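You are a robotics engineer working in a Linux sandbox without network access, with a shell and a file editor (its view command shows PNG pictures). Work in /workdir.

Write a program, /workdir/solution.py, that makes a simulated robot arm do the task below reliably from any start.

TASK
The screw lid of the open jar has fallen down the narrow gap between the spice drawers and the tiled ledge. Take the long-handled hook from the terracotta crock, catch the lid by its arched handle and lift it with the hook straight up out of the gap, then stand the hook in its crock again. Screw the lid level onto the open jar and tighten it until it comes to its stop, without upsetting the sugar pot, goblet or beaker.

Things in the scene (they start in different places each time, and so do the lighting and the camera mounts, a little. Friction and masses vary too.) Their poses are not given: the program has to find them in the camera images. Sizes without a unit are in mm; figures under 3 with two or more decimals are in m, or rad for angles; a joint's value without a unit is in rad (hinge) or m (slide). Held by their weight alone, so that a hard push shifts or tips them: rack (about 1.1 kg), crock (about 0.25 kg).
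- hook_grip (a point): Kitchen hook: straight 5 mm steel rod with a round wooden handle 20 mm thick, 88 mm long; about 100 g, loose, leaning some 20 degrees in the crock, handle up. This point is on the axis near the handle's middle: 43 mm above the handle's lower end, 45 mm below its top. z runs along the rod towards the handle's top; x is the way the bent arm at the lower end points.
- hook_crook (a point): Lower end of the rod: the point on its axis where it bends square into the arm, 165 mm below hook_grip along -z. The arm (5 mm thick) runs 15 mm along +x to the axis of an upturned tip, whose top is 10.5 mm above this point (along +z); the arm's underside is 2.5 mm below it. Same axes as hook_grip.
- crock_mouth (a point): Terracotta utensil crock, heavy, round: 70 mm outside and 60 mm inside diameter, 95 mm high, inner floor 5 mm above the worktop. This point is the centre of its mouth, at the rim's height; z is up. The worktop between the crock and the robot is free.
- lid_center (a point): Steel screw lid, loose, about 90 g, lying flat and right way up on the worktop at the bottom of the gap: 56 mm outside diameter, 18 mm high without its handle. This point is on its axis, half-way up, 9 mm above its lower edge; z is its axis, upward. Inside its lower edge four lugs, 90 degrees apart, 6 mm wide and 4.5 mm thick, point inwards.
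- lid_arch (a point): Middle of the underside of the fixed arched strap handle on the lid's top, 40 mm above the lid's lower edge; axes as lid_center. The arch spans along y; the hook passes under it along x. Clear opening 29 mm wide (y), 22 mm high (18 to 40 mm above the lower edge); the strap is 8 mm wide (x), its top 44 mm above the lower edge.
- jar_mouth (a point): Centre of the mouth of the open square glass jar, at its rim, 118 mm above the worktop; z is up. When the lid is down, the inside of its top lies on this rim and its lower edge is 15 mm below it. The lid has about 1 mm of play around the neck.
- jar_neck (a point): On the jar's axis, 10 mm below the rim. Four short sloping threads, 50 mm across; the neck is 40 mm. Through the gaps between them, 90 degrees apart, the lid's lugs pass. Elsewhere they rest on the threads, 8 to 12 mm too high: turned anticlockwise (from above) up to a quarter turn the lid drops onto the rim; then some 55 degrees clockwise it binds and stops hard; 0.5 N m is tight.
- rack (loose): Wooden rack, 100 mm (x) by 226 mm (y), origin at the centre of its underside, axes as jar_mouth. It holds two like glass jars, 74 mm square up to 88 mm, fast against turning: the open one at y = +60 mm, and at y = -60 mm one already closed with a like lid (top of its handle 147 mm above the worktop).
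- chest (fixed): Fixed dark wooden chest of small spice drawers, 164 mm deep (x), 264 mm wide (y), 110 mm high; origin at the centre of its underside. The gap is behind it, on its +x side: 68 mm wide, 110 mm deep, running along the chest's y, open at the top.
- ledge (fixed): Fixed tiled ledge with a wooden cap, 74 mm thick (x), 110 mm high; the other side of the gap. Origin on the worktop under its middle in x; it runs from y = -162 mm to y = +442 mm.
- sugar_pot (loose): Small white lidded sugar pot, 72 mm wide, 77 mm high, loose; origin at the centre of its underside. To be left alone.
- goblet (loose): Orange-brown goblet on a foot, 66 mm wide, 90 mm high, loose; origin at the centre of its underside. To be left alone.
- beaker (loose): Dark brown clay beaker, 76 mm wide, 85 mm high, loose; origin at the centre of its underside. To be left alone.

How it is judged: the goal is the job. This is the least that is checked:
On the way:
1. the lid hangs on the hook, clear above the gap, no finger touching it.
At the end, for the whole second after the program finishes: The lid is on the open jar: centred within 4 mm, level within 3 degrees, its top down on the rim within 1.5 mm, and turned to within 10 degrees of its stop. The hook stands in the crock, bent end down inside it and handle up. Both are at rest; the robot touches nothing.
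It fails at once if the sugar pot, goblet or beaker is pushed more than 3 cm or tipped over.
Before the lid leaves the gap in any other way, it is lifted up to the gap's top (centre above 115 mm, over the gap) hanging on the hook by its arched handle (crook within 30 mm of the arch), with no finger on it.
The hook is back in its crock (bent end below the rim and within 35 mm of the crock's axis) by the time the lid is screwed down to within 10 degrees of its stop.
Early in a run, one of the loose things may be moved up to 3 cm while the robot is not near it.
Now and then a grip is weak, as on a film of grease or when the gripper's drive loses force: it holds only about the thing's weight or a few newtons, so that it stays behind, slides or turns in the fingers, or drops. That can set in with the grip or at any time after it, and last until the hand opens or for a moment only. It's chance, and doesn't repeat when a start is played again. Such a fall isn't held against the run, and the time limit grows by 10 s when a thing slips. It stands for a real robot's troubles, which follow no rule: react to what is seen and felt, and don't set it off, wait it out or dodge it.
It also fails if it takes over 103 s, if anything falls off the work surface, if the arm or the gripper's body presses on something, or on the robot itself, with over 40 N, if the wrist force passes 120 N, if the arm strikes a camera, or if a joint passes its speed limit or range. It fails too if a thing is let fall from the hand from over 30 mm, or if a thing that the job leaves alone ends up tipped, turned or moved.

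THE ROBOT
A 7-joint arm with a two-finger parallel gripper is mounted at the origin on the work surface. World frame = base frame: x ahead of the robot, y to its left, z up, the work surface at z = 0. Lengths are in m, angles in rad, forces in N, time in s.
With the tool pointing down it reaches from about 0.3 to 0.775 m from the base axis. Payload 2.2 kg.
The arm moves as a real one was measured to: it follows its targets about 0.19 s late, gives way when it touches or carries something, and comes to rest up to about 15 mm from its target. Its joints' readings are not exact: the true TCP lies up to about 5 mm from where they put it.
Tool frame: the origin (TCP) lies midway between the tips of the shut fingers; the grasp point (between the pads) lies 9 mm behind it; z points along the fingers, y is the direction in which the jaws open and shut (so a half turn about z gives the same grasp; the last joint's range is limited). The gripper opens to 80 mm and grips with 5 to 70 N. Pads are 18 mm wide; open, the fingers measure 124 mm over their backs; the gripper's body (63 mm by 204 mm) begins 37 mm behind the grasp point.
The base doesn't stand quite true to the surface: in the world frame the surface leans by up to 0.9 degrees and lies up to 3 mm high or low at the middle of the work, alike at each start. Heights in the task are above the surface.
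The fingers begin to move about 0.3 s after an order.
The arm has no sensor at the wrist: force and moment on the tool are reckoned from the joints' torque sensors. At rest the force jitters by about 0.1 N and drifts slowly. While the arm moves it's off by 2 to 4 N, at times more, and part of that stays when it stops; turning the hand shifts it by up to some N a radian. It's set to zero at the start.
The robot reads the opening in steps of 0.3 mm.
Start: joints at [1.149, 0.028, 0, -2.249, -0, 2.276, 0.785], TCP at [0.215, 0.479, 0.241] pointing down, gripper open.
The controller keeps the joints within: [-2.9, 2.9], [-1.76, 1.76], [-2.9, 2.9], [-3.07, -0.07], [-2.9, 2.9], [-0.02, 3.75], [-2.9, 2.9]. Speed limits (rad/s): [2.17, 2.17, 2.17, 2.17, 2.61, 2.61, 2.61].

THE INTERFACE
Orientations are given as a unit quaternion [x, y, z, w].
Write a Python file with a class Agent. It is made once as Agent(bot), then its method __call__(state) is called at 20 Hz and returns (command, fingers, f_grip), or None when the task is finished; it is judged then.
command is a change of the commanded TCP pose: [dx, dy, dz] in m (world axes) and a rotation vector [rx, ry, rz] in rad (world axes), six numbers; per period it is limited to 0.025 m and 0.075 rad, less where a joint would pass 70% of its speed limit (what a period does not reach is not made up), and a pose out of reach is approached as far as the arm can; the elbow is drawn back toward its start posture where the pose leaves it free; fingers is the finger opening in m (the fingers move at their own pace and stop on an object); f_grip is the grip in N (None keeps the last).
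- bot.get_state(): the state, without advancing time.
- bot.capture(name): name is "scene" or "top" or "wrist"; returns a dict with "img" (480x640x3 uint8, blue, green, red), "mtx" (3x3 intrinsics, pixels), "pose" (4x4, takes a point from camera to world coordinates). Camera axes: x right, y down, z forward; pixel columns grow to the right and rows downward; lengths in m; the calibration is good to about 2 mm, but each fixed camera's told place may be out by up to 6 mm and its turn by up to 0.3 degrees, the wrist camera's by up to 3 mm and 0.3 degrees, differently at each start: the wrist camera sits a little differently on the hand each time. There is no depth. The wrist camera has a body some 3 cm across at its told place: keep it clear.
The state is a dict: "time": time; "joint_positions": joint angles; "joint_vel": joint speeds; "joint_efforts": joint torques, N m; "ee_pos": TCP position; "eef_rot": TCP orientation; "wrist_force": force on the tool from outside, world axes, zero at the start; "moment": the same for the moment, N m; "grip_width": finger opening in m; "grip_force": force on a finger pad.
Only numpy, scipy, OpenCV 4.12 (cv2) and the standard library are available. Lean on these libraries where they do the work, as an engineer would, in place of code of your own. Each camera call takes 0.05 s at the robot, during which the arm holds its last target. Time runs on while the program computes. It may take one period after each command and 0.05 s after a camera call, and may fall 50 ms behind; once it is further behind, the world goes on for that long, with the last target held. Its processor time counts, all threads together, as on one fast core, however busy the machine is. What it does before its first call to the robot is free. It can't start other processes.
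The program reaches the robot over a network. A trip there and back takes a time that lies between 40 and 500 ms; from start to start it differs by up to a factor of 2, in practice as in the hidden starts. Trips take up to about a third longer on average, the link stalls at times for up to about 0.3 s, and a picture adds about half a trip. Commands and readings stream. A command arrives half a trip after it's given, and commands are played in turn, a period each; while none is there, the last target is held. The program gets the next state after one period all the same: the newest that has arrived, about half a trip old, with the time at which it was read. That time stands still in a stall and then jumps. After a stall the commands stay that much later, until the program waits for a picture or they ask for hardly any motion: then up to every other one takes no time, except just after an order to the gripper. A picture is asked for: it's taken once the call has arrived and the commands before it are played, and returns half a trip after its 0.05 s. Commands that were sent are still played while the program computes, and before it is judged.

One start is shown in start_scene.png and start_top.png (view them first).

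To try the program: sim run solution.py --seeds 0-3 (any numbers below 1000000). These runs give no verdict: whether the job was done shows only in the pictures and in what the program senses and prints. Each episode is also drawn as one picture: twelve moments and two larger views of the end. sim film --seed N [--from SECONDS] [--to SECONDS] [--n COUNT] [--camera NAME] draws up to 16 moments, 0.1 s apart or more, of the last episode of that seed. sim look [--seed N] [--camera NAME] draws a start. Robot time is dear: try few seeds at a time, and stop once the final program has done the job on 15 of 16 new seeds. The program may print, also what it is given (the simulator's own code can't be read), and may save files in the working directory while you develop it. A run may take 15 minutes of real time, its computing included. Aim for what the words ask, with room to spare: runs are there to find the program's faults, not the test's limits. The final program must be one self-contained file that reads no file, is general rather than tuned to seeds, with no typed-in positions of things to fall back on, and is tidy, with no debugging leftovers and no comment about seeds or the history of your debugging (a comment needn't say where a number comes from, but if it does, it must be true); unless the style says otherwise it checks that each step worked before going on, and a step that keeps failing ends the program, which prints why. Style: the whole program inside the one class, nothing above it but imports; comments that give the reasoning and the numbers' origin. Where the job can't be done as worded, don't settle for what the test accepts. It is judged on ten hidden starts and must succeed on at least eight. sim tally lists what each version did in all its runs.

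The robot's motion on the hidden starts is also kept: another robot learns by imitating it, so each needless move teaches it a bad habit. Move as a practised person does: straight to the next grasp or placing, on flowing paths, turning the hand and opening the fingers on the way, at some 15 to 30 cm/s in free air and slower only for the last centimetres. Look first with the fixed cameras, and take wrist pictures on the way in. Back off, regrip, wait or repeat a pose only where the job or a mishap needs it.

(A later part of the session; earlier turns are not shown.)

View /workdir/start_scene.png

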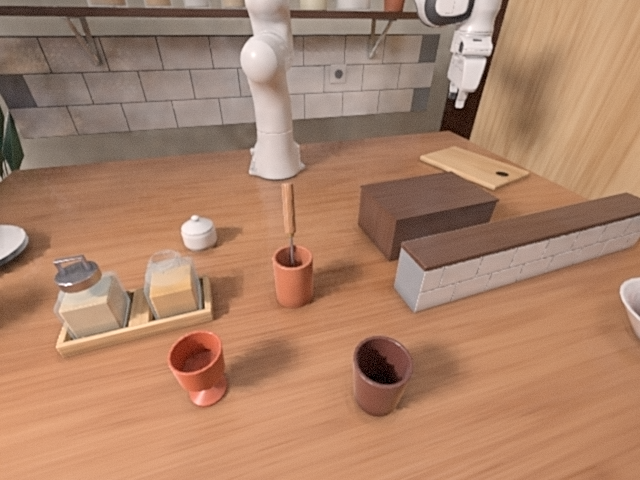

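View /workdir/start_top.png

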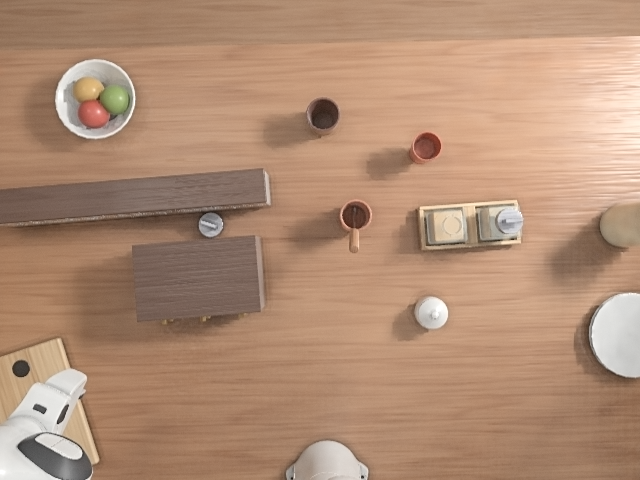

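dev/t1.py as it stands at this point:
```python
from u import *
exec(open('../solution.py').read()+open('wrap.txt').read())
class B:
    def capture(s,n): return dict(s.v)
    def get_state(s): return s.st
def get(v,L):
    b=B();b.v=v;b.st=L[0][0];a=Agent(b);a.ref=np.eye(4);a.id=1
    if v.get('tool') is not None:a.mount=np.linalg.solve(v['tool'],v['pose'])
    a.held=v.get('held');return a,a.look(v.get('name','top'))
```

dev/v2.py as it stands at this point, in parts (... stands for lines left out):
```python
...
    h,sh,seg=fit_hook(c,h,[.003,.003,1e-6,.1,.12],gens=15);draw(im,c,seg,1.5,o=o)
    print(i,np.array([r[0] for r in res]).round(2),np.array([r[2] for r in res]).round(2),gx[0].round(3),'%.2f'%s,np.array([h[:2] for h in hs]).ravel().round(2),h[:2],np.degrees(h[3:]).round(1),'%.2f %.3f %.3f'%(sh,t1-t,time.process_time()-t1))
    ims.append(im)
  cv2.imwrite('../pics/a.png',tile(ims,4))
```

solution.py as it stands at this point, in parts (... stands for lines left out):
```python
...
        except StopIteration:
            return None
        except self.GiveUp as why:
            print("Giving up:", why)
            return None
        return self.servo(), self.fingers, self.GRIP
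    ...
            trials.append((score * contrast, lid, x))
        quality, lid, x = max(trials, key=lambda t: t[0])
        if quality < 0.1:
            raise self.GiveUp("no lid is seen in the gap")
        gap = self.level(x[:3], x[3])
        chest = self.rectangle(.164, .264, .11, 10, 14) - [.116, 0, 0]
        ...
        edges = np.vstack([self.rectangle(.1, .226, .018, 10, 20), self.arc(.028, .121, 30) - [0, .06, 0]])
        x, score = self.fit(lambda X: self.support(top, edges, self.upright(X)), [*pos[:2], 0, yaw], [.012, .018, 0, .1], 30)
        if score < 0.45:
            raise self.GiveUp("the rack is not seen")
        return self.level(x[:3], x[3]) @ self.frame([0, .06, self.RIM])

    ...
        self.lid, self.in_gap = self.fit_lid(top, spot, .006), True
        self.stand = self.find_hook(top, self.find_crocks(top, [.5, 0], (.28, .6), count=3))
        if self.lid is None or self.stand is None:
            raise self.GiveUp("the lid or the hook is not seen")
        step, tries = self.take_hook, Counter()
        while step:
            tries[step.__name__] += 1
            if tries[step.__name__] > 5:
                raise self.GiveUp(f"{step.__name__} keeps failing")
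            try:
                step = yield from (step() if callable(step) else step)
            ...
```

```bash
cd /workdir; cp solution.py dev/sol_v2.py; cat > solution.py <<'E'
from collections import Counter, deque

import cv2
import numpy as np
from scipy.optimize import differential_evolution
from scipy.spatial.transform import Rotation as Rot


class Agent:
    """Fishes the lid out with the hook, stands the hook back and screws the lid on.

    The top camera finds things to about a centimetre. A wrist picture on the way in then shows the target
    and what the hand holds together, so that the camera's mounting error cancels; heights that matter are
    felt. The job is a chain of steps, each a generator that yields once a period, checks its own result
    and returns the step to take next.

    Poses are 4x4 matrices, in m and rad. The hook's frame is hook_crook; the lid's has the task's axes and
    lies in its lower edge. Sizes of things are the task's unless a comment says otherwise.
    """

    class GiveUp(Exception):
        """The job cannot go on."""

    class Dropped(Exception):
        """The fingers have closed on what should have been between them."""

    DT = 0.05
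    FAST, NEAR, SLOW = 0.28, 0.13, 0.04  # m/s: in free air, close to things, for the last centimetres
    GRIP = 70.0  # nothing here is fragile, and the hook is a long lever on the pads
    TRIES = 5
    REACH = [0.5, 0.0], (0.28, 0.6)  # middle and half size of the area searched: where the arm can work
    WALL_TOP, RIM, SKIRT = 0.110, 0.118, 0.015  # SKIRT: how far the closed lid reaches below the rim
    ABOVE_ALL = 0.235  # 3 cm over the tallest thing, the hook in its crock
    UNDER_ARCH = 0.025  # crook above the lid's lower edge: the 13 mm hook then is midway in the 22 mm opening
    # In trials the lid stopped with its arch along the rack, like the closed one, and passed the threads
    # between 46 and 59 degrees anticlockwise of that.
    ENTRY = np.radians(53)

    # The Franka arm's Denavit-Hartenberg table (a, d, quarter turns), which reproduces the reported TCP.
    DH = (0, .333, 0), (0, 0, -1), (0, .316, 1), (.0825, 0, 1), (-.0825, .384, -1), (0, 0, 1), (.088, 0, 1)
    # Stiffness (joint springs plus one at the tool) and dry friction (N m), fitted to a logged move.
    K_JOINT = np.diag([35, 30, 38, 25, 30, 22, 9.5])
    K_TOOL = np.diag([440, 440, 440, 20, 20, 20])
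    FRICTION = np.array([.45, 1.2, .3, .6, .75, .7, .33])

    def __init__(self, bot):
        cv2.setNumThreads(1)
        self.bot, self.job, self.fingers = bot, None, 0.08
        self.held, self.width, self.limp = None, 0.0, 0  # pose in the tool frame, its width, periods of weak grip
        self.trips, self.late, self.pace = [], 0.0, 0.0
        self.trim, self.push, self.stiff = np.zeros(6), np.zeros(7), np.ones(6)
        self.jar, self.in_gap, self.standoff = None, True, 0.005

    def __call__(self, state):
        self.stalled = self.job is not None and state["time"] <= self.state["time"]
        self.sense(state)
        self.limp = self.limp + 1 if self.held is not None and self.weak() else 0
        if self.job is None:
            self.sent = self.home = self.tool
            self.aim(self.tool)
            self.job = self.run()
        if self.stalled:
            # Commands now queue up and play late. Fine moves wait rather than go on blind.
            self.late = min(self.late + self.DT, 0.3)
            if self.pace < 0.05:
                return np.zeros(6), self.fingers, self.GRIP
        try:
            next(self.job)
        except StopIteration:
            return None
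        except self.GiveUp as why:
            print("Giving up:", why)
            return None
        return self.servo(), self.fingers, self.GRIP

    def sense(self, state):
        self.state = state
        self.tool = self.frame(state["ee_pos"], Rot.from_quat(state["eef_rot"]))

    # ---------------------------------------------------------------- the job

    def run(self):
        # Taken at rest, this gives the camera's told place on the hand, and so the hand's pose in any picture.
        self.mount = np.linalg.solve(self.tool, self.bot.capture("wrist")["pose"])
        self.first = top = self.look("top")
        self.gap, spot = self.find_gap(top)
        self.lid = self.fit_lid(top, spot, .006)
        self.stand = self.find_hook(top, self.find_crocks(top, *self.REACH, count=3))
        if self.lid is None or self.stand is None:
            raise self.GiveUp("the lid or the hook is not seen")
        # The lid waits on the chest while the hook goes back: that is close by, flat, and clear of everything.
        self.shelf = (self.gap @ [-.11, -.055, self.WALL_TOP, 1])[:3]
        step, tries = self.take_hook(), Counter()
        while step:
            tries[step.__name__] += 1
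            if tries[step.__name__] > self.TRIES:
                raise self.GiveUp(f"{step.__name__} keeps failing")
            try:
                step = yield from step
            except self.Dropped:
                step = self.after_drop()

    def take_hook(self):
        # Along the handle, the pads 30 mm below its top (7 mm to spare for the palm). The bent arm points away
        # from the lean, so it ends up on the camera's side.
        grip = lambda back: self.leaning(self.stand[None])[0] @ self.down([0, 0, .171 + back], 0)
        self.fingers = 0.045
        yield from self.move((grip(.075), self.FAST))
        view = self.look("wrist")
        stand = self.find_hook(view, self.find_crocks(view, self.stand, .045))
        if stand is None:
            return self.take_stock()
        self.stand = stand
        shift = self.twist(grip(.075), self.ref)
        if np.linalg.norm(shift[:3]) > .045 or np.linalg.norm(shift[3:]) > .6:
            return self.take_hook()  # too far off to go in from here
        yield from self.move((grip(.052), self.NEAR), (grip(0), .09))
        if not (yield from self.grasp(self.leaning(stand[None])[0], .019)):
            yield from self.release(.045)
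            return self.take_hook()
        # Drawing it along its axis first takes the tip off the crock's wall.
        hook = self.ref @ self.held
        return self.catch_lid((hook @ self.frame([0, 0, .03]), self.NEAR),
                              (self.hook_at([*stand[:2], .14], self.yaw_of(hook)), .22))

    def catch_lid(self, *legs):
        if (yield from self.move(*legs, (self.up(self.hook_start(), .115), self.FAST), until=self.failing)):
            return self.return_hook()
        yield from self.wait(0.1)
        view = self.look("wrist")
        if self.track_hook(view) or self.weak():
            return self.return_hook()  # a fresh grip is only to be had in the crock
        lid = self.fit_lid(view, self.lid[:3, 3], .045)
        if lid is None:
            self.in_gap = False
            return self.return_hook()
        # The lid has little room across the gap, so what it is off in that direction the gap is off too.
        self.gap = self.fit_gap(view, self.gap @ self.frame([self.gap[:3, 0] @ (lid - self.lid)[:3, 3], 0, 0]))
        self.lid = lid
        start = self.hook_start()
        if np.linalg.norm(self.twist(start, self.ref @ self.held)[3:]) > .6:
            return self.catch_lid()  # the camera's mounting error cancels only if the hand hardly turns
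        rise = yield from self.touch_lid(start, (self.centred(self.up(start, .09)), self.NEAR),
                                         (self.up(start, .04), self.NEAR))
        if rise is None or abs(rise) > .012 or self.weak():
            if rise and rise > .02:
                self.standoff += .004  # the arm has come down on the strap
            out = (self.up(start, .05), self.NEAR), (self.centred(self.up(start, .125)), .2)
            return self.return_hook(*out) if self.weak() else self.catch_lid(*out)
        # The rod meets the strap at x = -6.5 mm. Shoving the lid 3.5 mm further makes sure the tip is through.
        under = self.level(lid[:3, 3], self.yaw_of(start)) @ self.frame([-.003, 0, self.UNDER_ARCH + rise])
        yield from self.move((under, self.SLOW))
        yield from self.settle(.002, .5)
        yield from self.move((self.up(under, .018), .05), (self.centred(self.up(under, .04)), .09),
                             (self.centred(self.up(under, .155)), .16))
        return self.lay_lid() if self.lid_hangs(self.look("wrist")) else self.catch_lid()

    def hook_start(self):
        """The hook beside the arch, on the side that has room to the wall and needs less turning of the hand."""
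        options = []
        for yaw in self.yaw_of(self.lid) + np.array([0, np.pi]):
            # Half the strap is 4 mm, and the arm reaches 17.5 mm.
            start = self.level(self.lid[:3, 3], yaw) @ self.frame([-.0215 - self.standoff, 0, self.UNDER_ARCH])
            across = np.linalg.solve(self.gap, start)[0, 3]
            cramped = max(0, abs(across) - .0265)  # less than 5 mm between rod and wall
            hand = self.coords(start @ np.linalg.inv(self.held))
            at_limit = abs(hand[5] - self.mid_yaw(hand)) > 2.6
            cost = abs(hand[5] - self.coords(self.ref)[5]) + 600 * cramped + 100 * at_limit
            options.append((cost, self.shifted(start, -self.gap[:3, 0] * np.sign(across) * cramped / 2)))
        return min(options, key=lambda option: option[0])[1]

    def touch_lid(self, hook, *legs):
        """Lowers the arm onto the lid's top and lifts it the 4.5 mm to UNDER_ARCH. Returns how much higher
        than the given pose that is, or None if nothing was felt."""
        touched = yield from self.feel(*legs, (self.up(hook, .008), .08), (self.up(hook, -.025), .03))
        rise = (self.tool @ self.held)[2, 3] + .0045 - hook[2, 3]
        self.aim(self.up(hook, rise) @ np.linalg.inv(self.held))
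        self.stiff[2] = 1
        yield from self.wait(0.25)
        yield from self.settle(.0015, .6)
        return rise if touched else None

    def lay_lid(self):
        # On the way the hand begins turning back to straight ahead, as it will be at the crock.
        yaw = self.yaw_of(self.ref @ self.held) - np.clip(self.coords(self.ref)[5], -.8, .8)
        rest = self.hook_at(self.shelf + [0, 0, self.UNDER_ARCH], yaw)
        rise = yield from self.touch_lid(rest, (self.up(rest, .04), .2))
        # A hook that has slid down in the fingers makes the chest seem higher, so only "lower" is believed.
        self.lid, self.in_gap = self.level(self.shelf + [0, 0, np.clip(rise or 0, -.003, 0)], yaw), False
        # The tip is out after 18 mm; the rest is for rounding the corner upwards.
        free = self.ref @ self.held @ self.frame([-.033, 0, 0])
        return self.return_hook((free, .07), (free @ self.frame([-.005, 0, .04]), self.NEAR))

    def return_hook(self, *legs):
        yaw = np.arctan2(self.stand[1], self.stand[0])
        # High enough for a lid that has not come off to clear the ledge.
        yield from self.move(*legs, (self.hook_at([*self.stand[:2], .17], yaw), self.FAST))
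        view = self.look("wrist")
        if self.lid_hangs(view):
            return self.lay_lid()
        self.track_hook(view)
        crocks = self.find_crocks(view, self.stand, .04)
        if not crocks:
            return self.return_hook()
        # Leaning on the rim towards the robot, much as it was found, it has nowhere to fall.
        self.stand = np.r_[self.unless_moved(crocks[0], .01), yaw + np.pi, .41, 0]
        yield from self.stand_hook((self.hook_at([*self.stand[:2], .085], yaw), .18))
        return self.take_hook() if self.in_gap else self.take_lid((self.ref @ self.frame([0, 0, -.065]), .18))

    def stand_hook(self, *legs):
        stand = self.leaning(self.stand[None])[0]
        yield from self.feel(*legs, (stand @ self.frame([0, 0, .02]), .16), (self.up(stand, -.001), .06))
        if (self.tool @ self.held)[2, 3] > .035:
            raise self.GiveUp("the hook does not go down into the crock")
        yield from self.release(.045)

    def unless_moved(self, crock, error):
        """The crock's place as seen from close by, unless a look with this error shows it elsewhere."""
        return self.stand[:3] if np.linalg.norm(crock - self.stand[:3]) < error else crock

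    def take_lid(self, *legs, yaw=None):
        spot = self.lid[:3, 3]
        yaw = self.quarter_turned(self.yaw_of(self.lid), spot) if yaw is None else yaw
        above = self.down(spot + [0, 0, .075], yaw)
        self.fingers = 0.08
        yield from self.move(*legs, *self.across(legs[-1][0] if legs else self.ref, above), (above, self.FAST))
        if self.jar is None:
            # The arm is now off the crock and the rack, and whatever was going to be moved has been. The crock,
            # known from the wrist camera as well, shows the top camera's error.
            top = self.look("top")
            seen = self.find_hook(top, self.find_crocks(top, self.stand, .03))
            if seen is None:
                return self.take_stock()
            self.jar = self.shifted(self.find_jar(top), np.clip(self.stand - seen, -.012, .012)[:3])
        else:
            yield from self.wait(0.2)
        lid = self.fit_lid(self.look("wrist"), spot, .045, .008 if self.on_jar(spot) else 0)
        if lid is None:
            return self.take_stock()
        self.lid = lid
        # By its wall, tips 5 mm above its edge: the palm clears its arch, and later the other jar's, by 7 mm.
        # The wall shows 16 facets; gripped between two, the lid would turn.
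        grip = self.down(lid[:3, 3] + [0, 0, .005], yaw + self.wrap(self.yaw_of(lid) - yaw, np.pi / 8))
        if (yield from self.move((self.up(grip, .04), self.NEAR), (self.up(grip, .012), .09), (grip, .05),
                                 until=self.contact())):
            return self.take_lid((self.up(grip, .07), self.NEAR), yaw=yaw)
        yield from self.wait(0.1)
        if not (yield from self.grasp(lid, .0555)):
            yield from self.release(.08)
            return self.take_lid(yaw=yaw)
        return self.tighten() if self.seated(lid) else self.seat_lid()

    def quarter_turned(self, yaw, spot):
        """Of the four like yaws, one that at the jar leaves the last joint 80 degrees to turn clockwise."""
        middle = min(np.arctan2(spot[1], spot[0]) + .15, 0)
        return middle + self.wrap(yaw - middle, np.pi / 2)

    def on_jar(self, pos):
        return self.jar is not None and np.linalg.norm(pos[:2] - self.jar[:2, 3]) < .03

    def seated(self, lid):
        """Down on the rim; on the threads it is at least 8 mm higher."""
        return self.on_jar(lid[:3, 3]) and lid[2, 3] < self.jar[2, 3] - self.SKIRT + .005

    def left_to_turn(self, lid):
        """Clockwise angle to the stop, between -25 and 65 degrees."""
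        return .35 + self.wrap(self.yaw_of(lid) - self.yaw_of(self.jar) - .35, np.pi / 2)

    def seat_lid(self):
        lid = self.ref @ self.held
        in_hand = self.yaw_of(lid) - self.yaw_of(self.ref)
        yaw = self.quarter_turned(self.yaw_of(self.jar) + self.ENTRY - in_hand, self.jar[:3, 3])
        # The picture is taken as low as leaves the whole rim in sight past the lid, since the hand's tilt is
        # only known to about a degree. If the hand's shadow spoils it, there is another from further back.
        near, far = (self.level(self.jar[:3, 3] + [-back * np.cos(yaw), -back * np.sin(yaw), z], yaw + in_hand)
                     for back, z in ((.045, .028), (.06, .06)))
        way = [(self.up(lid, .03), .15), *self.across(lid, near), (self.up(near, .03), .22), (near, .12)]
        for legs in way, [(far, self.NEAR)]:
            yield from self.move(*legs)
            yield from self.wait(0.2)
            view = self.look("wrist")
            mouth, held = self.fit_mouth(view), self.fit_held_lid(view)
            if mouth is not None and held is not None:
                break
        else:
            return self.put_lid_down()
        self.held, self.jar[:3, 3] = held, mouth
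        seat = self.level(mouth - [0, 0, self.SKIRT], yaw + in_hand)
        off = lambda: self.twist(self.tool @ self.held, seat)
        # With 1 mm of play, the lugs go past the rim only once the servo has closed in.
        yield from self.move((self.up(seat, .026), .09), (self.up(seat, .0175), .012))
        yield from self.wait(1.5, lambda: np.linalg.norm(off()[:2]) < .0006)
        yield from self.feel((self.up(seat, -.012), .025))
        if off()[2] > .013:  # a lug is on the rim: still pressing, circle outwards until it slips off
            centre = self.ref
            for k in range(130):
                r, a = .001 + .003 * k / 130, k * 2 * np.pi / 30
                self.ref = self.shifted(centre, [r * np.cos(a), r * np.sin(a), 0])
                if (yield from self.wait(self.DT, lambda: off()[2] < .012)):
                    self.aim(self.shifted(self.tool, [0, 0, -.003]))
                    yield from self.feel((self.up(self.ref @ self.held, -.022), .025))
                    break
        if .005 < off()[2] <= .013:  # on the threads: anticlockwise until it drops
            self.stiff[:] = 0
            if (yield from self.move((self.ref @ self.held @ self.level([0, 0, -.004], 1.7), .05), turn=.45,
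                                     until=lambda: off()[2] < .006)):
                yield from self.feel((self.up(self.ref @ self.held, -.02), .025))
        if off()[2] > .005:
            self.stiff[:] = 1
            return self.seat_lid()
        return self.tighten()

    def tighten(self):
        self.stiff[:] = 0  # the neck guides the lid from here; the servo would only push the rack
        if not self.weak():
            lid = self.ref @ self.held
            left = np.degrees(self.left_to_turn(lid))
            # Aiming 20 mm too low presses with about 10 N. Even so the rack began to slide at about 0.35 N m
            # in trials, so the stop is known by the step in the moment, some 0.2 N m, and not by its size.
            press = (self.tool @ self.held)[2, 3] - .02 - lid[2, 3]
            turned = lambda to: (self.up(lid @ self.level([0, 0, 0], np.radians(to - left)), press), .06)
            rise = self.rise_of(lambda: self.state["moment"][2])
            stop = lambda: rise() > (.14 if self.left_to_turn(self.tool @ self.held) < np.radians(5) else .4)
            slow_from = min(7, left)
            if not (yield from self.move(turned(max(slow_from, left - 20)), turned(slow_from), turn=.8, until=stop)):
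                yield from self.move(turned(-6), turn=.12, until=stop)
        self.aim(self.up(self.tool, .001))  # unload, or the hand would spring down as it opens
        yield from self.release(.08)
        yield from self.move((self.up(self.ref, .07), .16))
        # The lid may have slipped in the fingers: only the picture tells where it has got to.
        lid = self.fit_lid(self.look("wrist"), self.jar[:3, 3] - [0, 0, .011], .015, .012)
        if lid is None:
            return self.take_stock()
        self.lid = lid
        return None if self.seated(lid) and self.left_to_turn(lid) < np.radians(4) else self.take_lid()

    # ---------------------------------------------------------------- after a mishap

    def after_drop(self):
        last, self.held, hook = self.tool @ self.held, None, self.width < .03
        self.stiff[:] = 1
        empty = yield from self.wait(0.8, lambda: self.state["grip_width"] < .003)
        if not hook and not empty:  # the fingers have caught the lid by its arch
            self.held, self.width = self.down([0, 0, .04], 0), self.state["grip_width"]
            return self.put_lid_down()
        # What falls above its own place is most likely there again, which the step's own picture will show.
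        if np.linalg.norm(last[:2, 3] - (self.stand if hook else self.lid[:, 3])[:2]) > .03:
            return self.take_stock()
        return self.take_hook() if hook and self.in_gap else self.take_lid()

    def put_lid_down(self):
        lid = self.ref @ self.held
        self.lid, self.jar = self.level(self.shelf, self.yaw_of(lid)), None
        yield from self.feel((self.up(lid, .03), self.NEAR), *self.across(lid, self.lid),
                             (self.up(self.lid, .03), .2), (self.up(self.lid, -.04), self.SLOW))
        self.aim(self.tool)
        yield from self.release(.08)
        return self.take_lid()

    def take_stock(self):
        """Gets out of the top camera's way and finds everything afresh."""
        park = self.up(self.home, .06)
        yield from self.move((self.up(self.ref, max(0, park[2, 3] - self.ref[2, 3])), .2), (park, self.FAST))
        top = self.look("top")
        crocks = self.find_crocks(top, self.stand, .05)
        if not crocks:
            raise self.GiveUp("the crock has been upset")
        stand = self.find_hook(top, crocks)
        if stand is None:
            self.stand[:3] = self.unless_moved(crocks[0], .015)
        else:
            self.stand = stand
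        self.jar = self.find_jar(top)
        self.lid = self.find_lid(top)
        self.in_gap = self.is_in_gap(self.lid[:3, 3])
        if stand is None or self.in_gap:
            self.jar = None  # so that the hook is seen to be back before the lid is taken
            return self.pick_up_hook(self.find_lying_hook(top)) if stand is None else self.take_hook()
        return self.take_lid(yaw=self.freest_yaw(top) if self.lid[2, 3] < .05 else None)

    def pick_up_hook(self, x):
        # Tilted 45 degrees, the hand clears the surface here and can still reach over the crock afterwards.
        grip = lambda: (self.lying(x[None])[0] @ self.frame([.003, 0, .188], Rot.from_euler("y", np.pi / 4))
                        @ self.down([0, 0, -.009], 0))
        if abs(self.coords(grip())[5] - self.mid_yaw(self.coords(grip()))) > 2.6:
            raise self.GiveUp("the fallen hook lies the wrong way for the wrist")
        self.fingers = 0.045
        watch = self.up(grip(), .09)
        yield from self.move((self.up(watch, max(0, self.ABOVE_ALL - watch[2, 3])), self.FAST), (watch, .2))
        yield from self.wait(0.3)
        x, score = self.fit_lying_hook(self.look("wrist"), x, .02)
        if score < .35:
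            raise self.GiveUp("the fallen hook does not lie flat")
        if (yield from self.move((self.up(grip(), .04), self.NEAR), (grip(), .05), until=self.contact())):
            raise self.GiveUp("there is no room for the hand at the fallen hook")
        yield from self.wait(0.3)
        if not (yield from self.grasp(self.lying(x[None])[0], .019)):
            yield from self.release(.045)
            return self.take_stock()
        # Its arm now points to one side, so the crook stays near the crock's axis: 20 degrees of lean.
        self.stand[3:] = np.arctan2(self.stand[1], self.stand[0]) + np.pi, .35, 0
        over = self.frame([*self.stand[:2], .17], Rot.from_matrix(self.leaning(self.stand[None])[0, :3, :3]))
        hook = self.ref @ self.held
        yield from self.move((self.up(hook, .3 - hook[2, 3]), .2), (over, .2))
        yield from self.stand_hook((self.up(over, -.085), self.NEAR))
        back = self.up(self.ref @ self.frame([0, 0, -.05]), .03), self.NEAR
        if not self.in_gap:
            return self.take_lid(back)
        yield from self.move(back)
        return self.take_hook()

    # ---------------------------------------------------------------- moving and gripping

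    def move(self, *legs, until=None, turn=1.2):
        """Runs through (pose, speed) legs without stopping; True if `until` cut it short. The poses are those
        of the thing held, else of the tool. `turn` (rad/s) stays below the controller's 1.5."""
        points, times = [self.coords(self.ref)], [0.0]
        for pose, speed in legs:
            points.append(self.coords(pose if self.held is None else pose @ np.linalg.inv(self.held)))
            d = points[-1] - points[-2]
            times.append(times[-1] + max(np.linalg.norm(d[:3]) / speed, np.linalg.norm(d[3:5]) / 0.6,
                                         np.linalg.norm(d[3:]) / turn, 1e-3))
        # Averaging over up to half a second rounds the corners and eases the start and the stop.
        n = int(np.clip(max(speed for _, speed in legs) / 0.025, 3, 10))
        window = np.hanning(n + 2)[1:-1]
        clock = np.arange(2 - n, times[-1] / self.DT + n) * self.DT
        path = [np.convolve(np.interp(clock, times, c), window / window.sum(), "valid") for c in np.transpose(points)]
        for p in np.transpose(path):
            self.ref = self.shifted(self.down(p[:3], p[5]), [0, 0, 0, p[3], p[4]])
            if (yield from self.wait(self.DT, until)):
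                return True
        return False

    def across(self, start, goal):
        """Legs of an arc over everything: upright at an end that is down among the things, else slanting."""
        d = self.twist(goal, start)
        if np.linalg.norm(d[:2]) < .07:
            return []
        shares = (.22 if start[2, 3] > .1 else 0), (.8 if goal[2, 3] > .1 else 1)
        return [(self.up(self.shifted(start, k * d), self.ABOVE_ALL - start[2, 3] - k * d[2]), self.FAST)
                for k in shares]

    def wait(self, seconds, until=None):
        for _ in range(round(seconds / self.DT)):
            yield
            if self.held is not None and self.state["grip_width"] < self.width - 0.008:
                raise self.Dropped()
            if until and until():
                return True
        return False

    def settle(self, tolerance, seconds):
        yield from self.wait(seconds, lambda: np.linalg.norm(((self.tool - self.ref) @ self.held)[:3, 3]) < tolerance)

    @staticmethod
    def rise_of(read):
        """A function giving, once a period, a reading's rise over half a second, which is free of its drift."""
        past = deque([read()] * 14, 14)

        def rise():
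            past.append(read())
            return past[-1] - np.median(list(past)[:6])
        return rise

    def contact(self):
        """A test for something in the way below. A moving arm's force is off by up to 4 N, so a light touch
        counts only if it has also halted the arm."""
        rise = self.rise_of(lambda: self.state["wrist_force"][2])
        halted = lambda: np.linalg.norm(self.jacobians()[0][:3] @ self.state["joint_vel"]) < 0.012
        return lambda: rise() > (2.5 if halted() else 7)

    def feel(self, *legs):
        """Moves down until something is felt, and leaves the height to the arm's own springiness."""
        touched = self.contact()
        self.stiff[2] = 0
        return (yield from self.move(*legs, until=touched)) or (yield from self.wait(0.4, touched))

    def weak(self):
        return self.state["grip_force"] < 0.8 * self.GRIP

    def failing(self):
        """Weak for 0.3 s. What a shorter lapse has done, the next picture shows."""
        return self.limp > 6

    def grasp(self, thing, width):
        """True if the fingers close firmly at this width (as read in trials; the pads give a little)."""
        self.fingers = 0.0
        yield from self.wait(0.3)
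        yield from self.wait(1.2, lambda: not self.weak())
        yield from self.wait(self.DT)
        self.held, self.width = np.linalg.solve(self.tool, thing), self.state["grip_width"]
        return abs(self.width - width) < 0.003 and not self.weak()

    def release(self, opening):
        self.held, self.fingers = None, opening
        self.stiff[:] = 0
        yield from self.wait(1.5, lambda: self.state["grip_width"] > min(self.width + 0.008, opening - 0.002))
        self.stiff[:] = 1

    def aim(self, pose):
        """Sets the reference pose and restarts the servo's prediction from where the arm is."""
        self.ref, self.refs, self.model = pose, deque([pose] * 20, 20), self.tool

    def servo(self):
        """The command that brings the tool to the reference pose to about 0.5 mm, in spite of dry friction that
        leaves it several mm short. Gains and delays were tuned on a model of the arm fitted to logged moves."""
        speed = self.twist(self.ref, self.refs[-1]) / self.DT
        self.pace = np.linalg.norm(speed[:3])
        self.late = max(0.0, self.late - (self.pace < 0.005) * self.DT / 2)  # the queue drains at rest
        # The error is taken against where an ideal arm would be by now, so that mere lag is not corrected;
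        # as that lag is uncertain, up to a period's travel along the path does not count either.
        self.refs.append(self.ref)
        due = self.refs[-1 - min(round((np.median(self.trips) + self.late + 0.14) / self.DT), 19)]
        step = 0.3 * self.twist(due, self.model)
        self.model = self.shifted(self.model, step)
        error = self.twist(self.model, self.tool)
        weighted = step * [1, 1, 1, .01, .01, .01]  # a radian counts as 0.1 m
        error -= step * np.clip(error @ weighted / (step @ weighted + 1e-12), -1, 1)
        error *= self.stiff * (not self.stalled)
        calm = 1 / (1 + step @ weighted / (0.06 * self.DT) ** 2)  # feedback fades out above 6 cm/s
        limit = np.array([.02, .02, .02, .06, .06, .06])
        self.trim = np.clip(self.trim + calm * self.DT * error * [1.4, 1.4, 1.4, .6, .6, .6], -limit, limit)
        # Each joint is pushed the way it should go by a little less than its friction. The elbow's slow drift
        # back to its start posture counts too: joints that it keeps moving are not stuck, and would hunt.
        J, J_spring = self.jacobians()
        inverse, elbow = np.linalg.pinv(J), self.state["joint_positions"][2]
        drift = (np.eye(7) - inverse @ J)[:, 2] * (np.clip(elbow, -.02, .02) - elbow)
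        way = np.tanh((inverse @ (error + 0.3 * speed) + 0.4 * drift + 0.03 * self.state["joint_vel"]) / 0.004)
        self.push += 0.7 * (0.85 * self.FRICTION * way - self.push)
        lead = J @ np.linalg.solve(self.K_JOINT + J_spring.T @ self.K_TOOL @ J_spring, self.push)
        command = self.twist(self.shifted(self.ref, self.trim + 0.4 * calm * error + lead), self.sent)
        # Within the controller's limits, so that what was sent is what it has.
        command /= max(1, np.linalg.norm(command[:3]) / 0.024, np.linalg.norm(command[3:]) / 0.072)
        self.sent = self.shifted(self.sent, command)
        return command

    def jacobians(self):
        """At the TCP, and at the point near the flange where the fit put the tool spring."""
        T, axes, origins = np.eye(4), [], []
        for (a, d, sa), q in zip(self.DH, self.state["joint_positions"]):
            ca, c, s = 1 - abs(sa), np.cos(q), np.sin(q)
            T = T @ [[c, -s, 0, a], [s * ca, c * ca, -sa, -d * sa], [s * sa, c * sa, ca, d * ca], [0, 0, 0, 1]]
            axes.append(T[:3, 2])
            origins.append(T[:3, 3])
        return [np.vstack([np.cross(axes, T[:3, 3] + T[:3, 2] * reach - origins).T, np.transpose(axes)])
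                for reach in (0.219, 0.125)]

    # ---------------------------------------------------------------- finding the things
    # Limits on scores lie well below what the things scored in trial pictures.

    def steel_discs(self, view, centre, reach, res, count=1):
        """Places of lids lying at the centre's height, with their contrast: steel is bluer than wood."""
        peaks = self.locate(view, np.add(centre, [0, 0, .018]), reach, res, lambda f: f[..., 1], .036,
                            self.disc(.028, .007), count=count)
        return [(pos - [0, 0, .018], contrast) for pos, _, contrast in peaks]

    def walls(self):
        """The long top edges of chest and ledge in the gap's frame, which lies mid-gap on the worktop."""
        return np.vstack([self.line([x, -.08, .11], [x, .08, .11], 11) for x in (-.198, -.034, .034, .108)])

    def find_gap(self, top):
        """The gap's frame and the lid's place. The chest alone can be faint: it is sought around the lid."""
        trials = []
        for lid, contrast in self.steel_discs(top, [*self.REACH[0], 0], self.REACH[1], .003, count=4):
            x, score = self.scan(lambda X: self.support(top, self.walls(), self.upright(X)),
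                                 lid[0] + np.linspace(-.008, .008, 5), lid[1], 0, np.radians(np.arange(-30, 31)))
            trials.append((score * contrast, lid, self.level(x[:3], x[3])))
        quality, lid, gap = max(trials, key=lambda trial: trial[0])
        if quality < .1:
            raise self.GiveUp("no lid is seen in the gap")
        chest = self.rectangle(.164, .264, .11, 10, 14) - [.116, 0, 0]
        x, _ = self.scan(lambda X: self.support(top, chest, gap @ self.upright(X)), 0, np.arange(-.13, .13, .002), 0, 0)
        return gap @ self.frame(x[:3]), lid

    def fit_gap(self, view, gap):
        x, _ = self.scan(lambda X: self.support(view, self.walls(), gap @ self.upright(X)),
                         np.linspace(-.008, .008, 33), 0, (-.003, 0, .003), np.linspace(-.04, .04, 11))
        return gap @ self.level([x[0], 0, 0], x[3])

    def is_in_gap(self, pos):
        x, y, _, _ = np.linalg.solve(self.gap, [*pos, 1])
        return pos[2] < .05 and abs(x) < .04 and abs(y) < .15

    def is_over_wall(self, points):
        x, y, _ = np.moveaxis((points - self.gap[:3, 3]) @ self.gap[:3, :3], -1, 0)
        return (abs(x + .116) < .082) & (abs(y) < .132) | (abs(x - .071) < .037) & (y > -.162)

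    def fit_lid(self, view, guess, reach, rise=0.0):
        """The pose of an upright lid within `reach` of the guess and `rise` of its height, or None."""
        (pos, contrast), = self.steel_discs(view, guess, reach, .001)
        top, strap = self.arc(.028, .018, 40), self.rectangle(.008, .036, .044, 3, 12)  # 36 mm: from pictures
        place = self.along_sight(view, pos)
        x, round_score = self.fit(lambda X: self.support(view, top, place(X), .1),
                                  np.zeros(4), [.003, .003, rise, 0], 15)
        arch, near = lambda X: self.support(view, strap, place(X), .015), np.array([-.001, 0, .001])
        s, _ = self.scan(arch, x[0] + near, x[1] + near, x[2], np.radians(np.arange(0, 180, 2)))
        s, arch_score = self.fit(arch, s, [.001, .001, 0, .06], 10)
        return place(np.r_[x[:3], s[3]][None])[0] if contrast > .1 and round_score + arch_score > .8 else None

    def find_lid(self, top):
        """The loose lid, wherever it has come to rest upright."""
        closed = self.at_height(top, (self.jar @ [0, -.12, -self.SKIRT, 1])[:3], 0)
        for pos, _ in self.steel_discs(top, [*self.REACH[0], 0], self.REACH[1], .003, count=5):
            raised = self.at_height(top, pos, self.WALL_TOP)
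            if self.is_over_wall(raised) or self.on_jar(raised):
                pos = raised
            lid = self.fit_lid(top, pos, .006) if np.linalg.norm(pos - closed) > .04 else None
            if lid is not None:
                return lid
        raise self.GiveUp("the lid is not seen lying upright")

    def freest_yaw(self, top):
        """The grip on a lid on the worktop that keeps hand and camera furthest from whatever stands about."""
        spot, res = self.lid[:3, 3], .004
        plan, corner = self.plan(top, spot + [0, 0, .06], .2, res)
        grid = np.dstack([*np.indices(plan.shape[:2]) * res, np.zeros(plan.shape[:2])]) + [*corner, 0]
        unlike_wood = (abs(plan - np.median(plan, (0, 1))) > [.5, .2, .15]).any(2)
        handle = (self.leaning(self.stand[None])[0] @ [0, 0, .2, 1])[:2]
        taken = (unlike_wood & (np.linalg.norm(grid - spot, axis=2) > .045) | self.is_over_wall(grid)
                 | (np.linalg.norm(grid[..., :2] - handle, axis=2) < .02))
        room = np.minimum(cv2.distanceTransform(np.uint8(~taken), cv2.DIST_L2, 3) * res, .03)
        outline = np.vstack([self.rectangle(.063, .204, 0, 4, 12), self.arc(.015, 0, 8) + self.mount[:3, 3]])[:, 0]

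        def freedom(yaw):
            points = spot + outline @ self.down(spot, yaw)[:3, :3].T
            cells = room[tuple(np.int32((points[:, :2] - corner) / res).T)]
            return cells.min() + cells.mean() - .002 * abs(yaw)
        return max(self.quarter_turned(self.yaw_of(self.lid), spot) + np.arange(-3, 10) * np.pi / 8, key=freedom)

    def find_crocks(self, view, centre, reach, count=1):
        """Places of red, round mouths; over the whole worktop the goblet's is among them."""
        rim = np.vstack([self.arc(r, .095, 24) for r in (.03, .035)])
        peaks = self.locate(view, [*centre[:2], .095], reach, .003, lambda f: f[..., 2], .05,
                            self.disc(.035, .012), count=count)
        fits = [self.fit(lambda X: self.support(view, rim, self.upright(X)), [*pos[:2], 0, 0], [.012, .012, 0, 0], 14)
                for pos, _, _ in peaks]
        return [x[:3] for x, score in fits if score > .4]

    def leaning(self, X):
        """Hook poses, crook on the crock's floor and rod on its rim. A row is the crock's place (3), the
        azimuth at which the rod touches, its lean, and how far it leans askew of that azimuth."""
        azimuth, lean, skew = X[:, 3:6].T
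        rot = Rot.from_euler("ZY", np.c_[azimuth + skew + np.pi, -lean])
        rim = X[:, :3] + np.c_[.0273 * np.cos(azimuth), .0273 * np.sin(azimuth), np.full(len(X), .095)]
        return self.frames(rim - rot.apply([0, 0, 1]) * .0875 / np.cos(lean)[:, None], rot)

    def hook_edges(self, view, hook, top=.208):
        """Outlines of rod and handle from this camera. The faceted handle looks 9.6 mm in radius in pictures."""
        eye = np.linalg.solve(hook, view["pose"][:, 3])[:3]
        return self.tube([0, 0, .01], [0, 0, .09], .0025, eye, 8), self.tube([0, 0, .125], [0, 0, top], .0096, eye, 10)

    def find_hook(self, view, crocks):
        """The hook leaning in one of these crocks, as a row for `leaning`, or None."""
        if not crocks:
            return None
        sides = np.vstack([self.line([0, s * r, a], [0, s * r, b], 8)
                           for s in (1, -1) for r, a, b in ((.0025, .02, .1), (.0096, .125, .205))])
        x, _ = max((self.scan(lambda X: self.support(view, sides, self.leaning(X)), *crock,
                              np.radians(np.arange(0, 360, 2)), (.36, .44, .53), (-.15, 0, .15)) for crock in crocks),
                   key=lambda trial: trial[1])
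        edges = np.vstack([*self.hook_edges(view, self.leaning(x[None])[0]), self.arc(.0093, .21, 12)])
        # One view says little about the lean. With its tip against the wall the hook leans 0.435 rad.
        x, score = self.fit(lambda X: self.support(view, edges, self.leaning(X)) - (X[:, 4] - .435) ** 2
                            - .2 * X[:, 5] ** 2, [*x[:4], .46, x[5]], [0, 0, 0, .12, .14, .2], 30)
        return x if score > .4 else None

    def lying(self, X):
        """Poses of a hook lying on crook and handle, x taken as up; a row is its middle's place and its heading."""
        return self.upright(X) @ self.frame([-.105, 0, .0025], Rot.from_euler("zy", [np.pi, np.pi / 2 - .06]))

    def fit_lying_hook(self, view, x, reach):
        rod, handle = self.hook_edges(view, self.lying(x[None])[0])
        ends = np.vstack([self.line([0, -.007, z], [0, .007, z], 4) for z in (.122, .21)])
        score = lambda T: (self.contrast(view, rod, T, 1, .03) + self.support(view, np.vstack([handle, ends]), T)) / 2
        moved = lambda X: np.c_[x[:3] + X[:, :3] @ self.level(x[:3], x[3])[:3, :3].T, x[3] + X[:, 3]]
        d, _ = self.scan(lambda X: score(self.lying(moved(X))), 0, np.arange(-reach, reach, .001), 0,
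                         np.linspace(-.1, .1, 15))
        d, best = self.fit(lambda X: score(self.lying(moved(X))), d, [reach, .002, 0, .02])
        return moved(d[None])[0], best

    def find_lying_hook(self, top):
        """A fallen hook: its rod is a steel line that was not in the first picture."""
        change = dict(top, f=top["f"] - self.first["f"])
        line = lambda x, y: ((abs(x) < .055) & (abs(y) < .003), (abs(x) < .055) & (abs(abs(y) - .009) < .003))
        trials = []
        for pos, yaw, _ in self.locate(change, [*self.REACH[0], 0], (.35, .6), .003, lambda f: np.clip(f[..., 1], 0, .15),
                                       .06, line, np.radians(np.arange(0, 180, 3)), count=3):
            raised = self.at_height(top, pos, self.WALL_TOP)
            pos = raised if self.is_over_wall(raised) else pos
            for heading in yaw, yaw + np.pi:  # the hook's middle is 44 mm from the rod's
                x = np.r_[(self.level(pos, heading) @ [.044, 0, 0, 1])[:3], heading]
                trials.append(self.fit_lying_hook(top, x, .02))
        x, score = max(trials, key=lambda trial: trial[1])
        if score < .35 or self.is_in_gap(x[:3]):
            raise self.GiveUp("the hook has fallen where the hand cannot get at it")
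        return x

    def steel(self, view, edges, poses):
        return self.support(view, edges, poses) + self.contrast(view, edges, poses, 1, .05)

    def crook_score(self, view, poses):
        """The arm seen from above: a bright, bluish bar that ends. Its nose is dark, so it is put 4 mm up."""
        shiny = lambda edges: self.contrast(view, edges, poses, 0, .05) + self.contrast(view, edges, poses, 1, .05)
        arm, beyond = (self.tube([a, 0, 0], [b, 0, 0], .0022, np.array([0, 0, 1]), 5)
                       for a, b in ((.004, .0145), (.0175, .0225)))
        return shiny(arm) + (shiny(self.arc(.0025, .004, 3, 0, .8) + [.015, 0, 0]) - np.maximum(shiny(beyond), 0)) / 2

    def shaft_edges(self, view, hook):
        """Rod, and handle up to the fingers with its lower end."""
        eye = np.linalg.solve(hook, view["pose"][:, 3])
        rod, sides = self.hook_edges(view, hook, top=.165)
        return rod, np.vstack([sides, self.arc(.0096, .122, 14, np.arctan2(eye[1], eye[0]), 1.1)])

    def fit_held_hook(self, view, held):
        """Corrects the hook's pose in the hand by some mm: first the handle's place, then swing and twist."""
        tool = view["tool"]
        twist = self.yaw_of(tool) - self.yaw_of(tool @ held)
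        hook = tool @ held @ self.level([0, 0, 0], twist)  # its x is now the tool's, along which it can swing
        rod, handle = self.shaft_edges(view, hook)
        steps = np.linspace(-.005, .005, 25)
        end, handle_score = self.scan(lambda X: self.support(view, handle, hook @ self.upright(X))
                                      + self.steel(view, rod, hook @ self.upright(X)) / 4, steps, steps, 0, 0)
        shaft = lambda X: hook @ self.frames(end[:3] + X[:, :3], Rot.from_euler("yx", X[:, :2] / [-.122, .122]))
        crook = lambda X: shaft(X) @ self.upright(X * [0, 0, 0, 1])
        x, tip_score = self.scan(lambda X: self.steel(view, rod, shaft(X)) / 4 + self.crook_score(view, crook(X)) / 2
                                 - .25 * abs(np.sin((X[:, 3] + twist) / 2)) ** .5,  # untwisted, unless it is plain
                                 np.linspace(-.008, .008, 27), (-.0007, 0, .0007), 0,
                                 np.radians(np.arange(-180, 180, 12)) - twist)
        return np.linalg.solve(tool, crook(x[None])[0]), min(handle_score, tip_score)

    def track_hook(self, view):
        """Updates the hook's pose in the hand. True if it has slid or swung enough to need a new grip."""
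        held, score = self.fit_held_hook(view, self.held)
        if score < .65:
            rod, handle = self.shaft_edges(view, view["tool"] @ self.held)
            # It can swing about the pads' axis and slide along its own. A row is swing, side shift, slide.
            slipped = lambda X: (self.frames(X * [0, 1, 0] - [0, 0, .009], Rot.from_euler("y", X[:, :1]))
                                 @ self.frame([0, 0, .009]) @ self.held @ self.frames(X * [0, 0, -1], Rot.identity()))
            seen = lambda T: (self.support(view, handle, T) + self.steel(view, rod, T) / 4
                              + self.crook_score(view, T) / 4)
            x, _ = self.scan(lambda X: seen(view["tool"] @ slipped(X)), np.radians(np.arange(-26, 27, .8)),
                             (-.002, 0, .002), np.arange(-.006, .04, .002))
            other, other_score = self.fit_held_hook(view, slipped(x[None])[0])
            if other_score > score:
                held = other
        change, self.held = self.twist(held, self.held), held
        return abs(change[2]) > .01 or np.linalg.norm(change[3:5]) > .15

    def lid_hangs(self, view):
        """A steel disc of the size it has on the hook stands out more than one of its size on the worktop."""
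        below = (view["tool"] @ self.held @ [.0075, 0, -.0375, 1])[:3]
        (_, hanging), = self.steel_discs(view, below, .018, .002)
        (_, lying), = self.steel_discs(view, [*below[:2], 0], .04, .002)
        return hanging > max(.15, lying)

    def find_jar(self, top):
        """The frame of the open jar's mouth."""
        def jars(x, y):
            d = np.maximum(abs(x), abs(abs(y) - .06)) - .037
            return d < 0, (d > 0) & (d < .03)
        (pos, yaw, _), = self.locate(top, [*self.REACH[0], .088], self.REACH[1], .005, lambda f: f @ [.5, 1, 0], .14,
                                     jars, np.radians(np.arange(-40, 41, 5)))
        # The rack's rail (18 mm high, judging by pictures) and the closed lid.
        edges = np.vstack([self.rectangle(.1, .226, .018, 10, 20), self.arc(.028, .121, 30) - [0, .06, 0]])
        x, score = self.fit(lambda X: self.support(top, edges, self.upright(X)),
                            [*pos[:2], 0, yaw], [.012, .018, 0, .1], 35)
        if score < .35:
            raise self.GiveUp("the rack is not seen")
        return self.level(x[:3], x[3]) @ self.frame([0, .06, self.RIM])

    def fit_mouth(self, view):
        """The glass rim shows as a faint bright ring, 18 to 20 mm in radius. Keeping only thin ridges, and
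        capping them, stops the rack's far stronger edges from outvoting it."""
        kernel = cv2.getStructuringElement(cv2.MORPH_ELLIPSE, (9, 9))
        ridges = lambda f: np.minimum(cv2.morphologyEx(f[..., 0].copy(), cv2.MORPH_TOPHAT, kernel), .025)
        ring = lambda x, y: (abs(np.hypot(x, y) - .019) < .0007, abs(abs(np.hypot(x, y) - .019) - .0022) < .0005)
        (pos, _, _), = self.locate(view, self.jar[:3, 3], .03, .0005, ridges, .024, ring)
        rim, place = np.vstack([self.arc(.02, 0, 48), self.arc(.018, 0, 48)[:, ::-1]]), self.along_sight(view, pos)
        x, score = self.fit(lambda X: self.contrast(view, rim, place(X), 0, .01), np.zeros(4), [.0015, .0015, .007, 0])
        return place(x[None])[0, :3, 3] if score > .28 else None

    def fit_held_lid(self, view):
        """The lid's pose in the hand, or None if it is not sitting level there."""
        lid = view["tool"] @ self.held
        front = self.yaw_of(view["tool"]) - self.yaw_of(lid)
        edges = np.vstack([self.arc(.028, .018, 60, front, 2.3), self.arc(.028, 0, 24, front, .7)])
        place = lambda X: lid @ self.upright(X)
        x, score = self.fit(lambda X: self.support(view, edges, place(X)), np.zeros(4), [.005, .005, .006, 0], 40)
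        return np.linalg.solve(view["tool"], place(x[None])[0]) if score > .45 else None

    # ---------------------------------------------------------------- vision tools

    def look(self, name):
        """A picture with its channels brightness, blueness and redness ("f") and their gradients. They are made
        of logarithms, so that shadows and lighting hardly change a contrast."""
        before = self.bot.get_state()["time"]
        view = self.bot.capture(name)
        self.sense(self.bot.get_state())
        # A picture takes 0.05 s and one and a half trips, and leaves no command waiting.
        self.trips.append(np.clip((self.state["time"] - before - 0.05) / 1.5 - self.late, 0.04, 0.5))
        self.late = 0.0
        self.aim(self.ref)
        log = cv2.GaussianBlur(cv2.LUT(view["img"], np.log(np.arange(20, 276, dtype=np.float32))), (0, 0), 0.8)
        view["f"] = cv2.transform(log, np.float32([[1 / 3, 1 / 3, 1 / 3], [1.5, 0, -1.5], [0, -2, 2]]))
        view["grad"] = [cv2.Sobel(view["f"], -1, i, 1 - i, scale=1 / 8) for i in (1, 0)]
        view["P"] = view["mtx"] @ np.linalg.inv(view["pose"])[:3]
        if name == "wrist":
            view["tool"] = view["pose"] @ np.linalg.inv(self.mount)
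        return view

    @staticmethod
    def plan(view, centre, reach, res):
        """The picture as a map of the level plane through `centre` (rows x, columns y), and its corner."""
        n = np.int32(np.multiply(reach, [1, 1]) / res)
        corner = np.array(centre[:2]) - n * res
        warp = view["P"] @ [[0, res, corner[0]], [res, 0, corner[1]], [0, 0, centre[2]], [0, 0, 1]]
        return cv2.warpPerspective(view["f"], warp, (2 * n[1] + 1, 2 * n[0] + 1), borderMode=cv2.BORDER_REPLICATE,
                                   flags=cv2.INTER_LINEAR | cv2.WARP_INVERSE_MAP), corner

    def locate(self, view, centre, reach, res, feature, size, shape, yaws=(0,), count=1):
        """(place, yaw, contrast) where the feature is most above its surroundings. `shape` maps x, y within
        `size` to masks of the inside and the surroundings."""
        plan, corner = self.plan(view, centre, np.add(reach, size), res)
        plan, k = np.float32(feature(plan)), int(size / res)
        x, y = np.mgrid[-k:k + 1, -k:k + 1] * res
        masks = (shape(x * np.cos(a) + y * np.sin(a), y * np.cos(a) - x * np.sin(a)) for a in yaws)
        maps = np.array([cv2.matchTemplate(plan, np.float32(a / a.sum() - b / b.sum()), cv2.TM_CCORR) for a, b in masks])
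        best, peaks = maps.max(0), []
        for _ in range(count):
            _, contrast, _, (j, i) = cv2.minMaxLoc(best)
            pos = np.r_[corner + np.array([i + k, j + k]) * res, centre[2]]
            peaks.append((pos, yaws[maps[:, i, j].argmax()], contrast))
            cv2.circle(best, (j, i), k, -9, -1)
        return peaks

    @staticmethod
    def disc(r, margin):
        return lambda x, y: (np.hypot(x, y) < r, abs(np.hypot(x, y) - r - margin / 2) < margin / 2)

    @staticmethod
    def gradients(view, edges, poses):
        """For each pose and each short edge of a model, the channels' gradients across it and along it."""
        P = np.float32(view["P"] @ poses)
        q = np.float32(edges.reshape(-1, 3)) @ P[:, :, :3].transpose(0, 2, 1) + P[:, None, :, 3]
        q = (q[..., :2] / q[..., 2:]).reshape(len(P), -1, 2, 2)
        middle, t = (q[:, :, 0] + q[:, :, 1]) / 2, q[:, :, 1] - q[:, :, 0]
        t /= np.hypot(t[..., :1], t[..., 1:]) + 1e-9
        gx, gy = (cv2.remap(g, middle, None, cv2.INTER_LINEAR) for g in view["grad"])
        return gx * t[..., 1:] - gy * t[..., :1], gx * t[..., :1] + gy * t[..., 1:]

    def support(self, view, edges, poses, soft=0.03):
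        """How much of the model lies on edges of any kind, up to 1. A gradient of `soft` counts half."""
        across, along = (np.sqrt(np.einsum("...i,...i", g, g)) for g in self.gradients(view, edges, poses))
        g = across - 0.7 * along
        return (g / (abs(g) + soft)).mean(1)

    def contrast(self, view, edges, poses, channel, soft):
        """Likewise for edges with more of one channel on their left, which is inside an arc or a tube."""
        g = self.gradients(view, edges, poses)[0][..., channel]
        return (g / (abs(g) + soft)).mean(1)

    @staticmethod
    def scan(score, *axes):
        """The best row on a grid, and its score."""
        X = np.stack(np.meshgrid(*axes), -1).reshape(-1, len(axes))
        scores = score(X)
        return X[scores.argmax()], scores.max()

    @staticmethod
    def fit(score, guess, span, rounds=25):
        """The best row within `span` of the guess, and its score."""
        guess, span = np.array(guess, float), np.array(span) + 1e-9
        start = np.vstack([guess, guess + span * np.random.default_rng(0).uniform(-1, 1, (39, len(guess)))])
        best = differential_evolution(lambda X: -score(X.T), np.c_[guess - span, guess + span], init=start,
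                                      maxiter=rounds, tol=0, mutation=(0.4, 0.9), recombination=0.8,
                                      vectorized=True, updating="deferred", polish=False, rng=0)
        return best.x, -best.fun

    @staticmethod
    def at_height(view, pos, z):
        """The point at height z that looks to be in the same place."""
        eye = view["pose"][:3, 3]
        return eye + (pos - eye) * (z - eye[2]) / (pos[2] - eye[2])

    def along_sight(self, view, pos):
        """Maps rows (dx, dy, dz, yaw) to upright poses near `pos`. Taking dz along the line of sight keeps it
        independent of the others, which speeds up a fit."""
        ray = self.at_height(view, pos, pos[2] + 1) - pos
        return lambda X: self.upright(np.c_[pos + X[:, :3] * [1, 1, 0] + X[:, 2:3] * ray, X[:, 3]])

    # ---------------------------------------------------------------- edge models: arrays of short 3D segments

    @staticmethod
    def line(a, b, n):
        p = np.linspace(a, b, n + 1)
        return np.stack([p[:-1], p[1:]], 1)

    @staticmethod
    def arc(r, z, n, middle=0.0, half=np.pi):
        a, r = middle + np.linspace(-half, half, n + 1), r / np.cos(half / n)  # the segments' middles lie on r
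        p = np.c_[r * np.cos(a), r * np.sin(a), np.full(n + 1, z)]
        return np.stack([p[:-1], p[1:]], 1)

    def rectangle(self, a, b, z, na, nb):
        c = np.array([[-a, -b, 2 * z], [a, -b, 2 * z], [a, b, 2 * z], [-a, b, 2 * z]]) / 2
        return np.vstack([self.line(c[i], c[(i + 1) % 4], (na, nb)[i % 2]) for i in range(4)])

    def tube(self, a, b, r, eye, n):
        """The two sides of a cylinder from a to b, seen from `eye`."""
        a, b = np.array(a, float), np.array(b, float)
        axis = (b - a) / np.linalg.norm(b - a)
        out = eye - a - axis * ((eye - a) @ axis)
        k = min(r / np.linalg.norm(out), 0.9)
        near, side = out * k * k, np.cross(axis, out) * k * np.sqrt(1 - k * k)
        return np.vstack([self.line(a + near + side, b + near + side, n),
                          self.line(b + near - side, a + near - side, n)])

    # ---------------------------------------------------------------- poses

    @staticmethod
    def frames(pos, rot):
        T = np.tile(np.eye(4), (len(pos), 1, 1))
        T[:, :3, :3], T[:, :3, 3] = rot.as_matrix(), pos
        return T

    def frame(self, pos, rot=Rot.identity()):
        return self.frames([pos], rot)[0]

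    def upright(self, X):
        return self.frames(X[:, :3], Rot.from_euler("z", X[:, 3:4]))

    def level(self, pos, yaw):
        return self.frame(pos, Rot.from_euler("z", yaw))

    def down(self, pos, yaw):
        return self.frame(pos, Rot.from_euler("xz", [np.pi, yaw]))

    def hook_at(self, pos, yaw):
        """The hook upright with the middle of its arm, where the lid hangs, at this place."""
        return self.level(pos, yaw) @ self.frame([-.0075, 0, 0])

    def centred(self, hook):
        """Moved across the gap so that the middle of the arm is in the middle of the gap."""
        return self.shifted(hook, -self.gap[:3, 0] * np.linalg.solve(self.gap, hook @ [.0075, 0, 0, 1])[0])

    def up(self, T, dz):
        return self.shifted(T, [0, 0, dz])

    def shifted(self, T, step):
        """Moved by a shift and, if given, a rotation vector, both in world axes."""
        step = np.r_[step, np.zeros(6 - len(step))]
        return self.frame(T[:3, 3] + step[:3], Rot.from_rotvec(step[3:]) * Rot.from_matrix(T[:3, :3]))

    @staticmethod
    def twist(A, B):
        """The step that shifts B to A."""
        return np.r_[A[:3, 3] - B[:3, 3], Rot.from_matrix(A[:3, :3] @ B[:3, :3].T).as_rotvec()]

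    def coords(self, T):
        """A tool pose as place, tilt from straight down (2) and yaw. The yaw is wrapped about the last joint's
        middle, so that a path between two such rows never runs through that joint's limit."""
        tilt = Rot.align_vectors(T[:3, 2], [0, 0, -1])[0]
        middle = self.mid_yaw(T[:3, 3])
        yaw = middle + self.wrap(self.yaw_of(tilt.inv().as_matrix() @ T[:3, :3]) - middle)
        return np.r_[T[:3, 3], tilt.as_rotvec()[:2], yaw]

    @staticmethod
    def mid_yaw(pos):
        """The tool's yaw at this place with the last joint at zero; it reads pi/4 with the tool's x outwards."""
        return np.arctan2(pos[1], pos[0]) + np.pi / 4

    @staticmethod
    def yaw_of(T):
        return np.arctan2(T[1, 0], T[0, 0])

    @staticmethod
    def wrap(angle, period=2 * np.pi):
        return (angle + period / 2) % period - period / 2
E
sed -i "s/_n.startswith(('find_','fit_','lid_'))/_n.startswith(('find_','fit_','lid_','track_','freest'))/; s/s.cur=n; s.sc=\[\]; h=s.held; r=f(s,\*a,\*\*k);/o=getattr(s,'cur',None); s.cur=n; s.sc=[]; h=s.held; r=f(s,*a,**k); s.cur=o;/" dev/wrap.txt
cd dev; cat > t6.py <<'E'
from t1 import *
import time,io,contextlib,traceback
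ims=[]
for sd in (6,7,8,10,11,12,13):
    L,V,N=load('drops/a%d'%sd);print('==',sd)
    a,first=get(V[0],L);a.first=first;a.mount=np.linalg.solve(V[1]['tool'],V[1]['pose'])
    with contextlib.redirect_stdout(io.StringIO()):
        a.gap,_=a.find_gap(first);a.stand=a.find_hook(first,a.find_crocks(first,*a.REACH,count=3))
    a.bot.v=V[-2];top=a.look('top');a.N=[];t=time.process_time();E=[]
    try:
        cr=a.find_crocks(top,a.stand,.05);st=a.find_hook(top,cr);a.jar=a.find_jar(top);a.lid=a.find_lid(top);print('in gap',a.is_in_gap(a.lid[:3,3]));E=[a.N[-1][2]]
        if st is None:
            x=a.find_lying_hook(top);T=a.lying(x[None])[0];E.append(np.vstack(a.hook_edges(top,T))@T[:3,:3].T+T[:3,3])
        elif a.lid[2,3]<.05 and not a.is_in_gap(a.lid[:3,3]):
            T=a.down(a.lid[:3,3]+[0,0,.06],a.freest_yaw(top));E.append(np.vstack([a.rectangle(.063,.204,0,4,12),a.arc(.015,0,8)+[.08,.016,0]])@T[:3,:3].T+T[:3,3])
    except a.GiveUp as e: print('GIVEUP',e)
    print(time.process_time()-t);ims.append(zoom(top,E,290,250,200,600))
cv2.imwrite('../pics/a.png',tile(ims,3))
E
python3 t6.py | cut -c1-150
```

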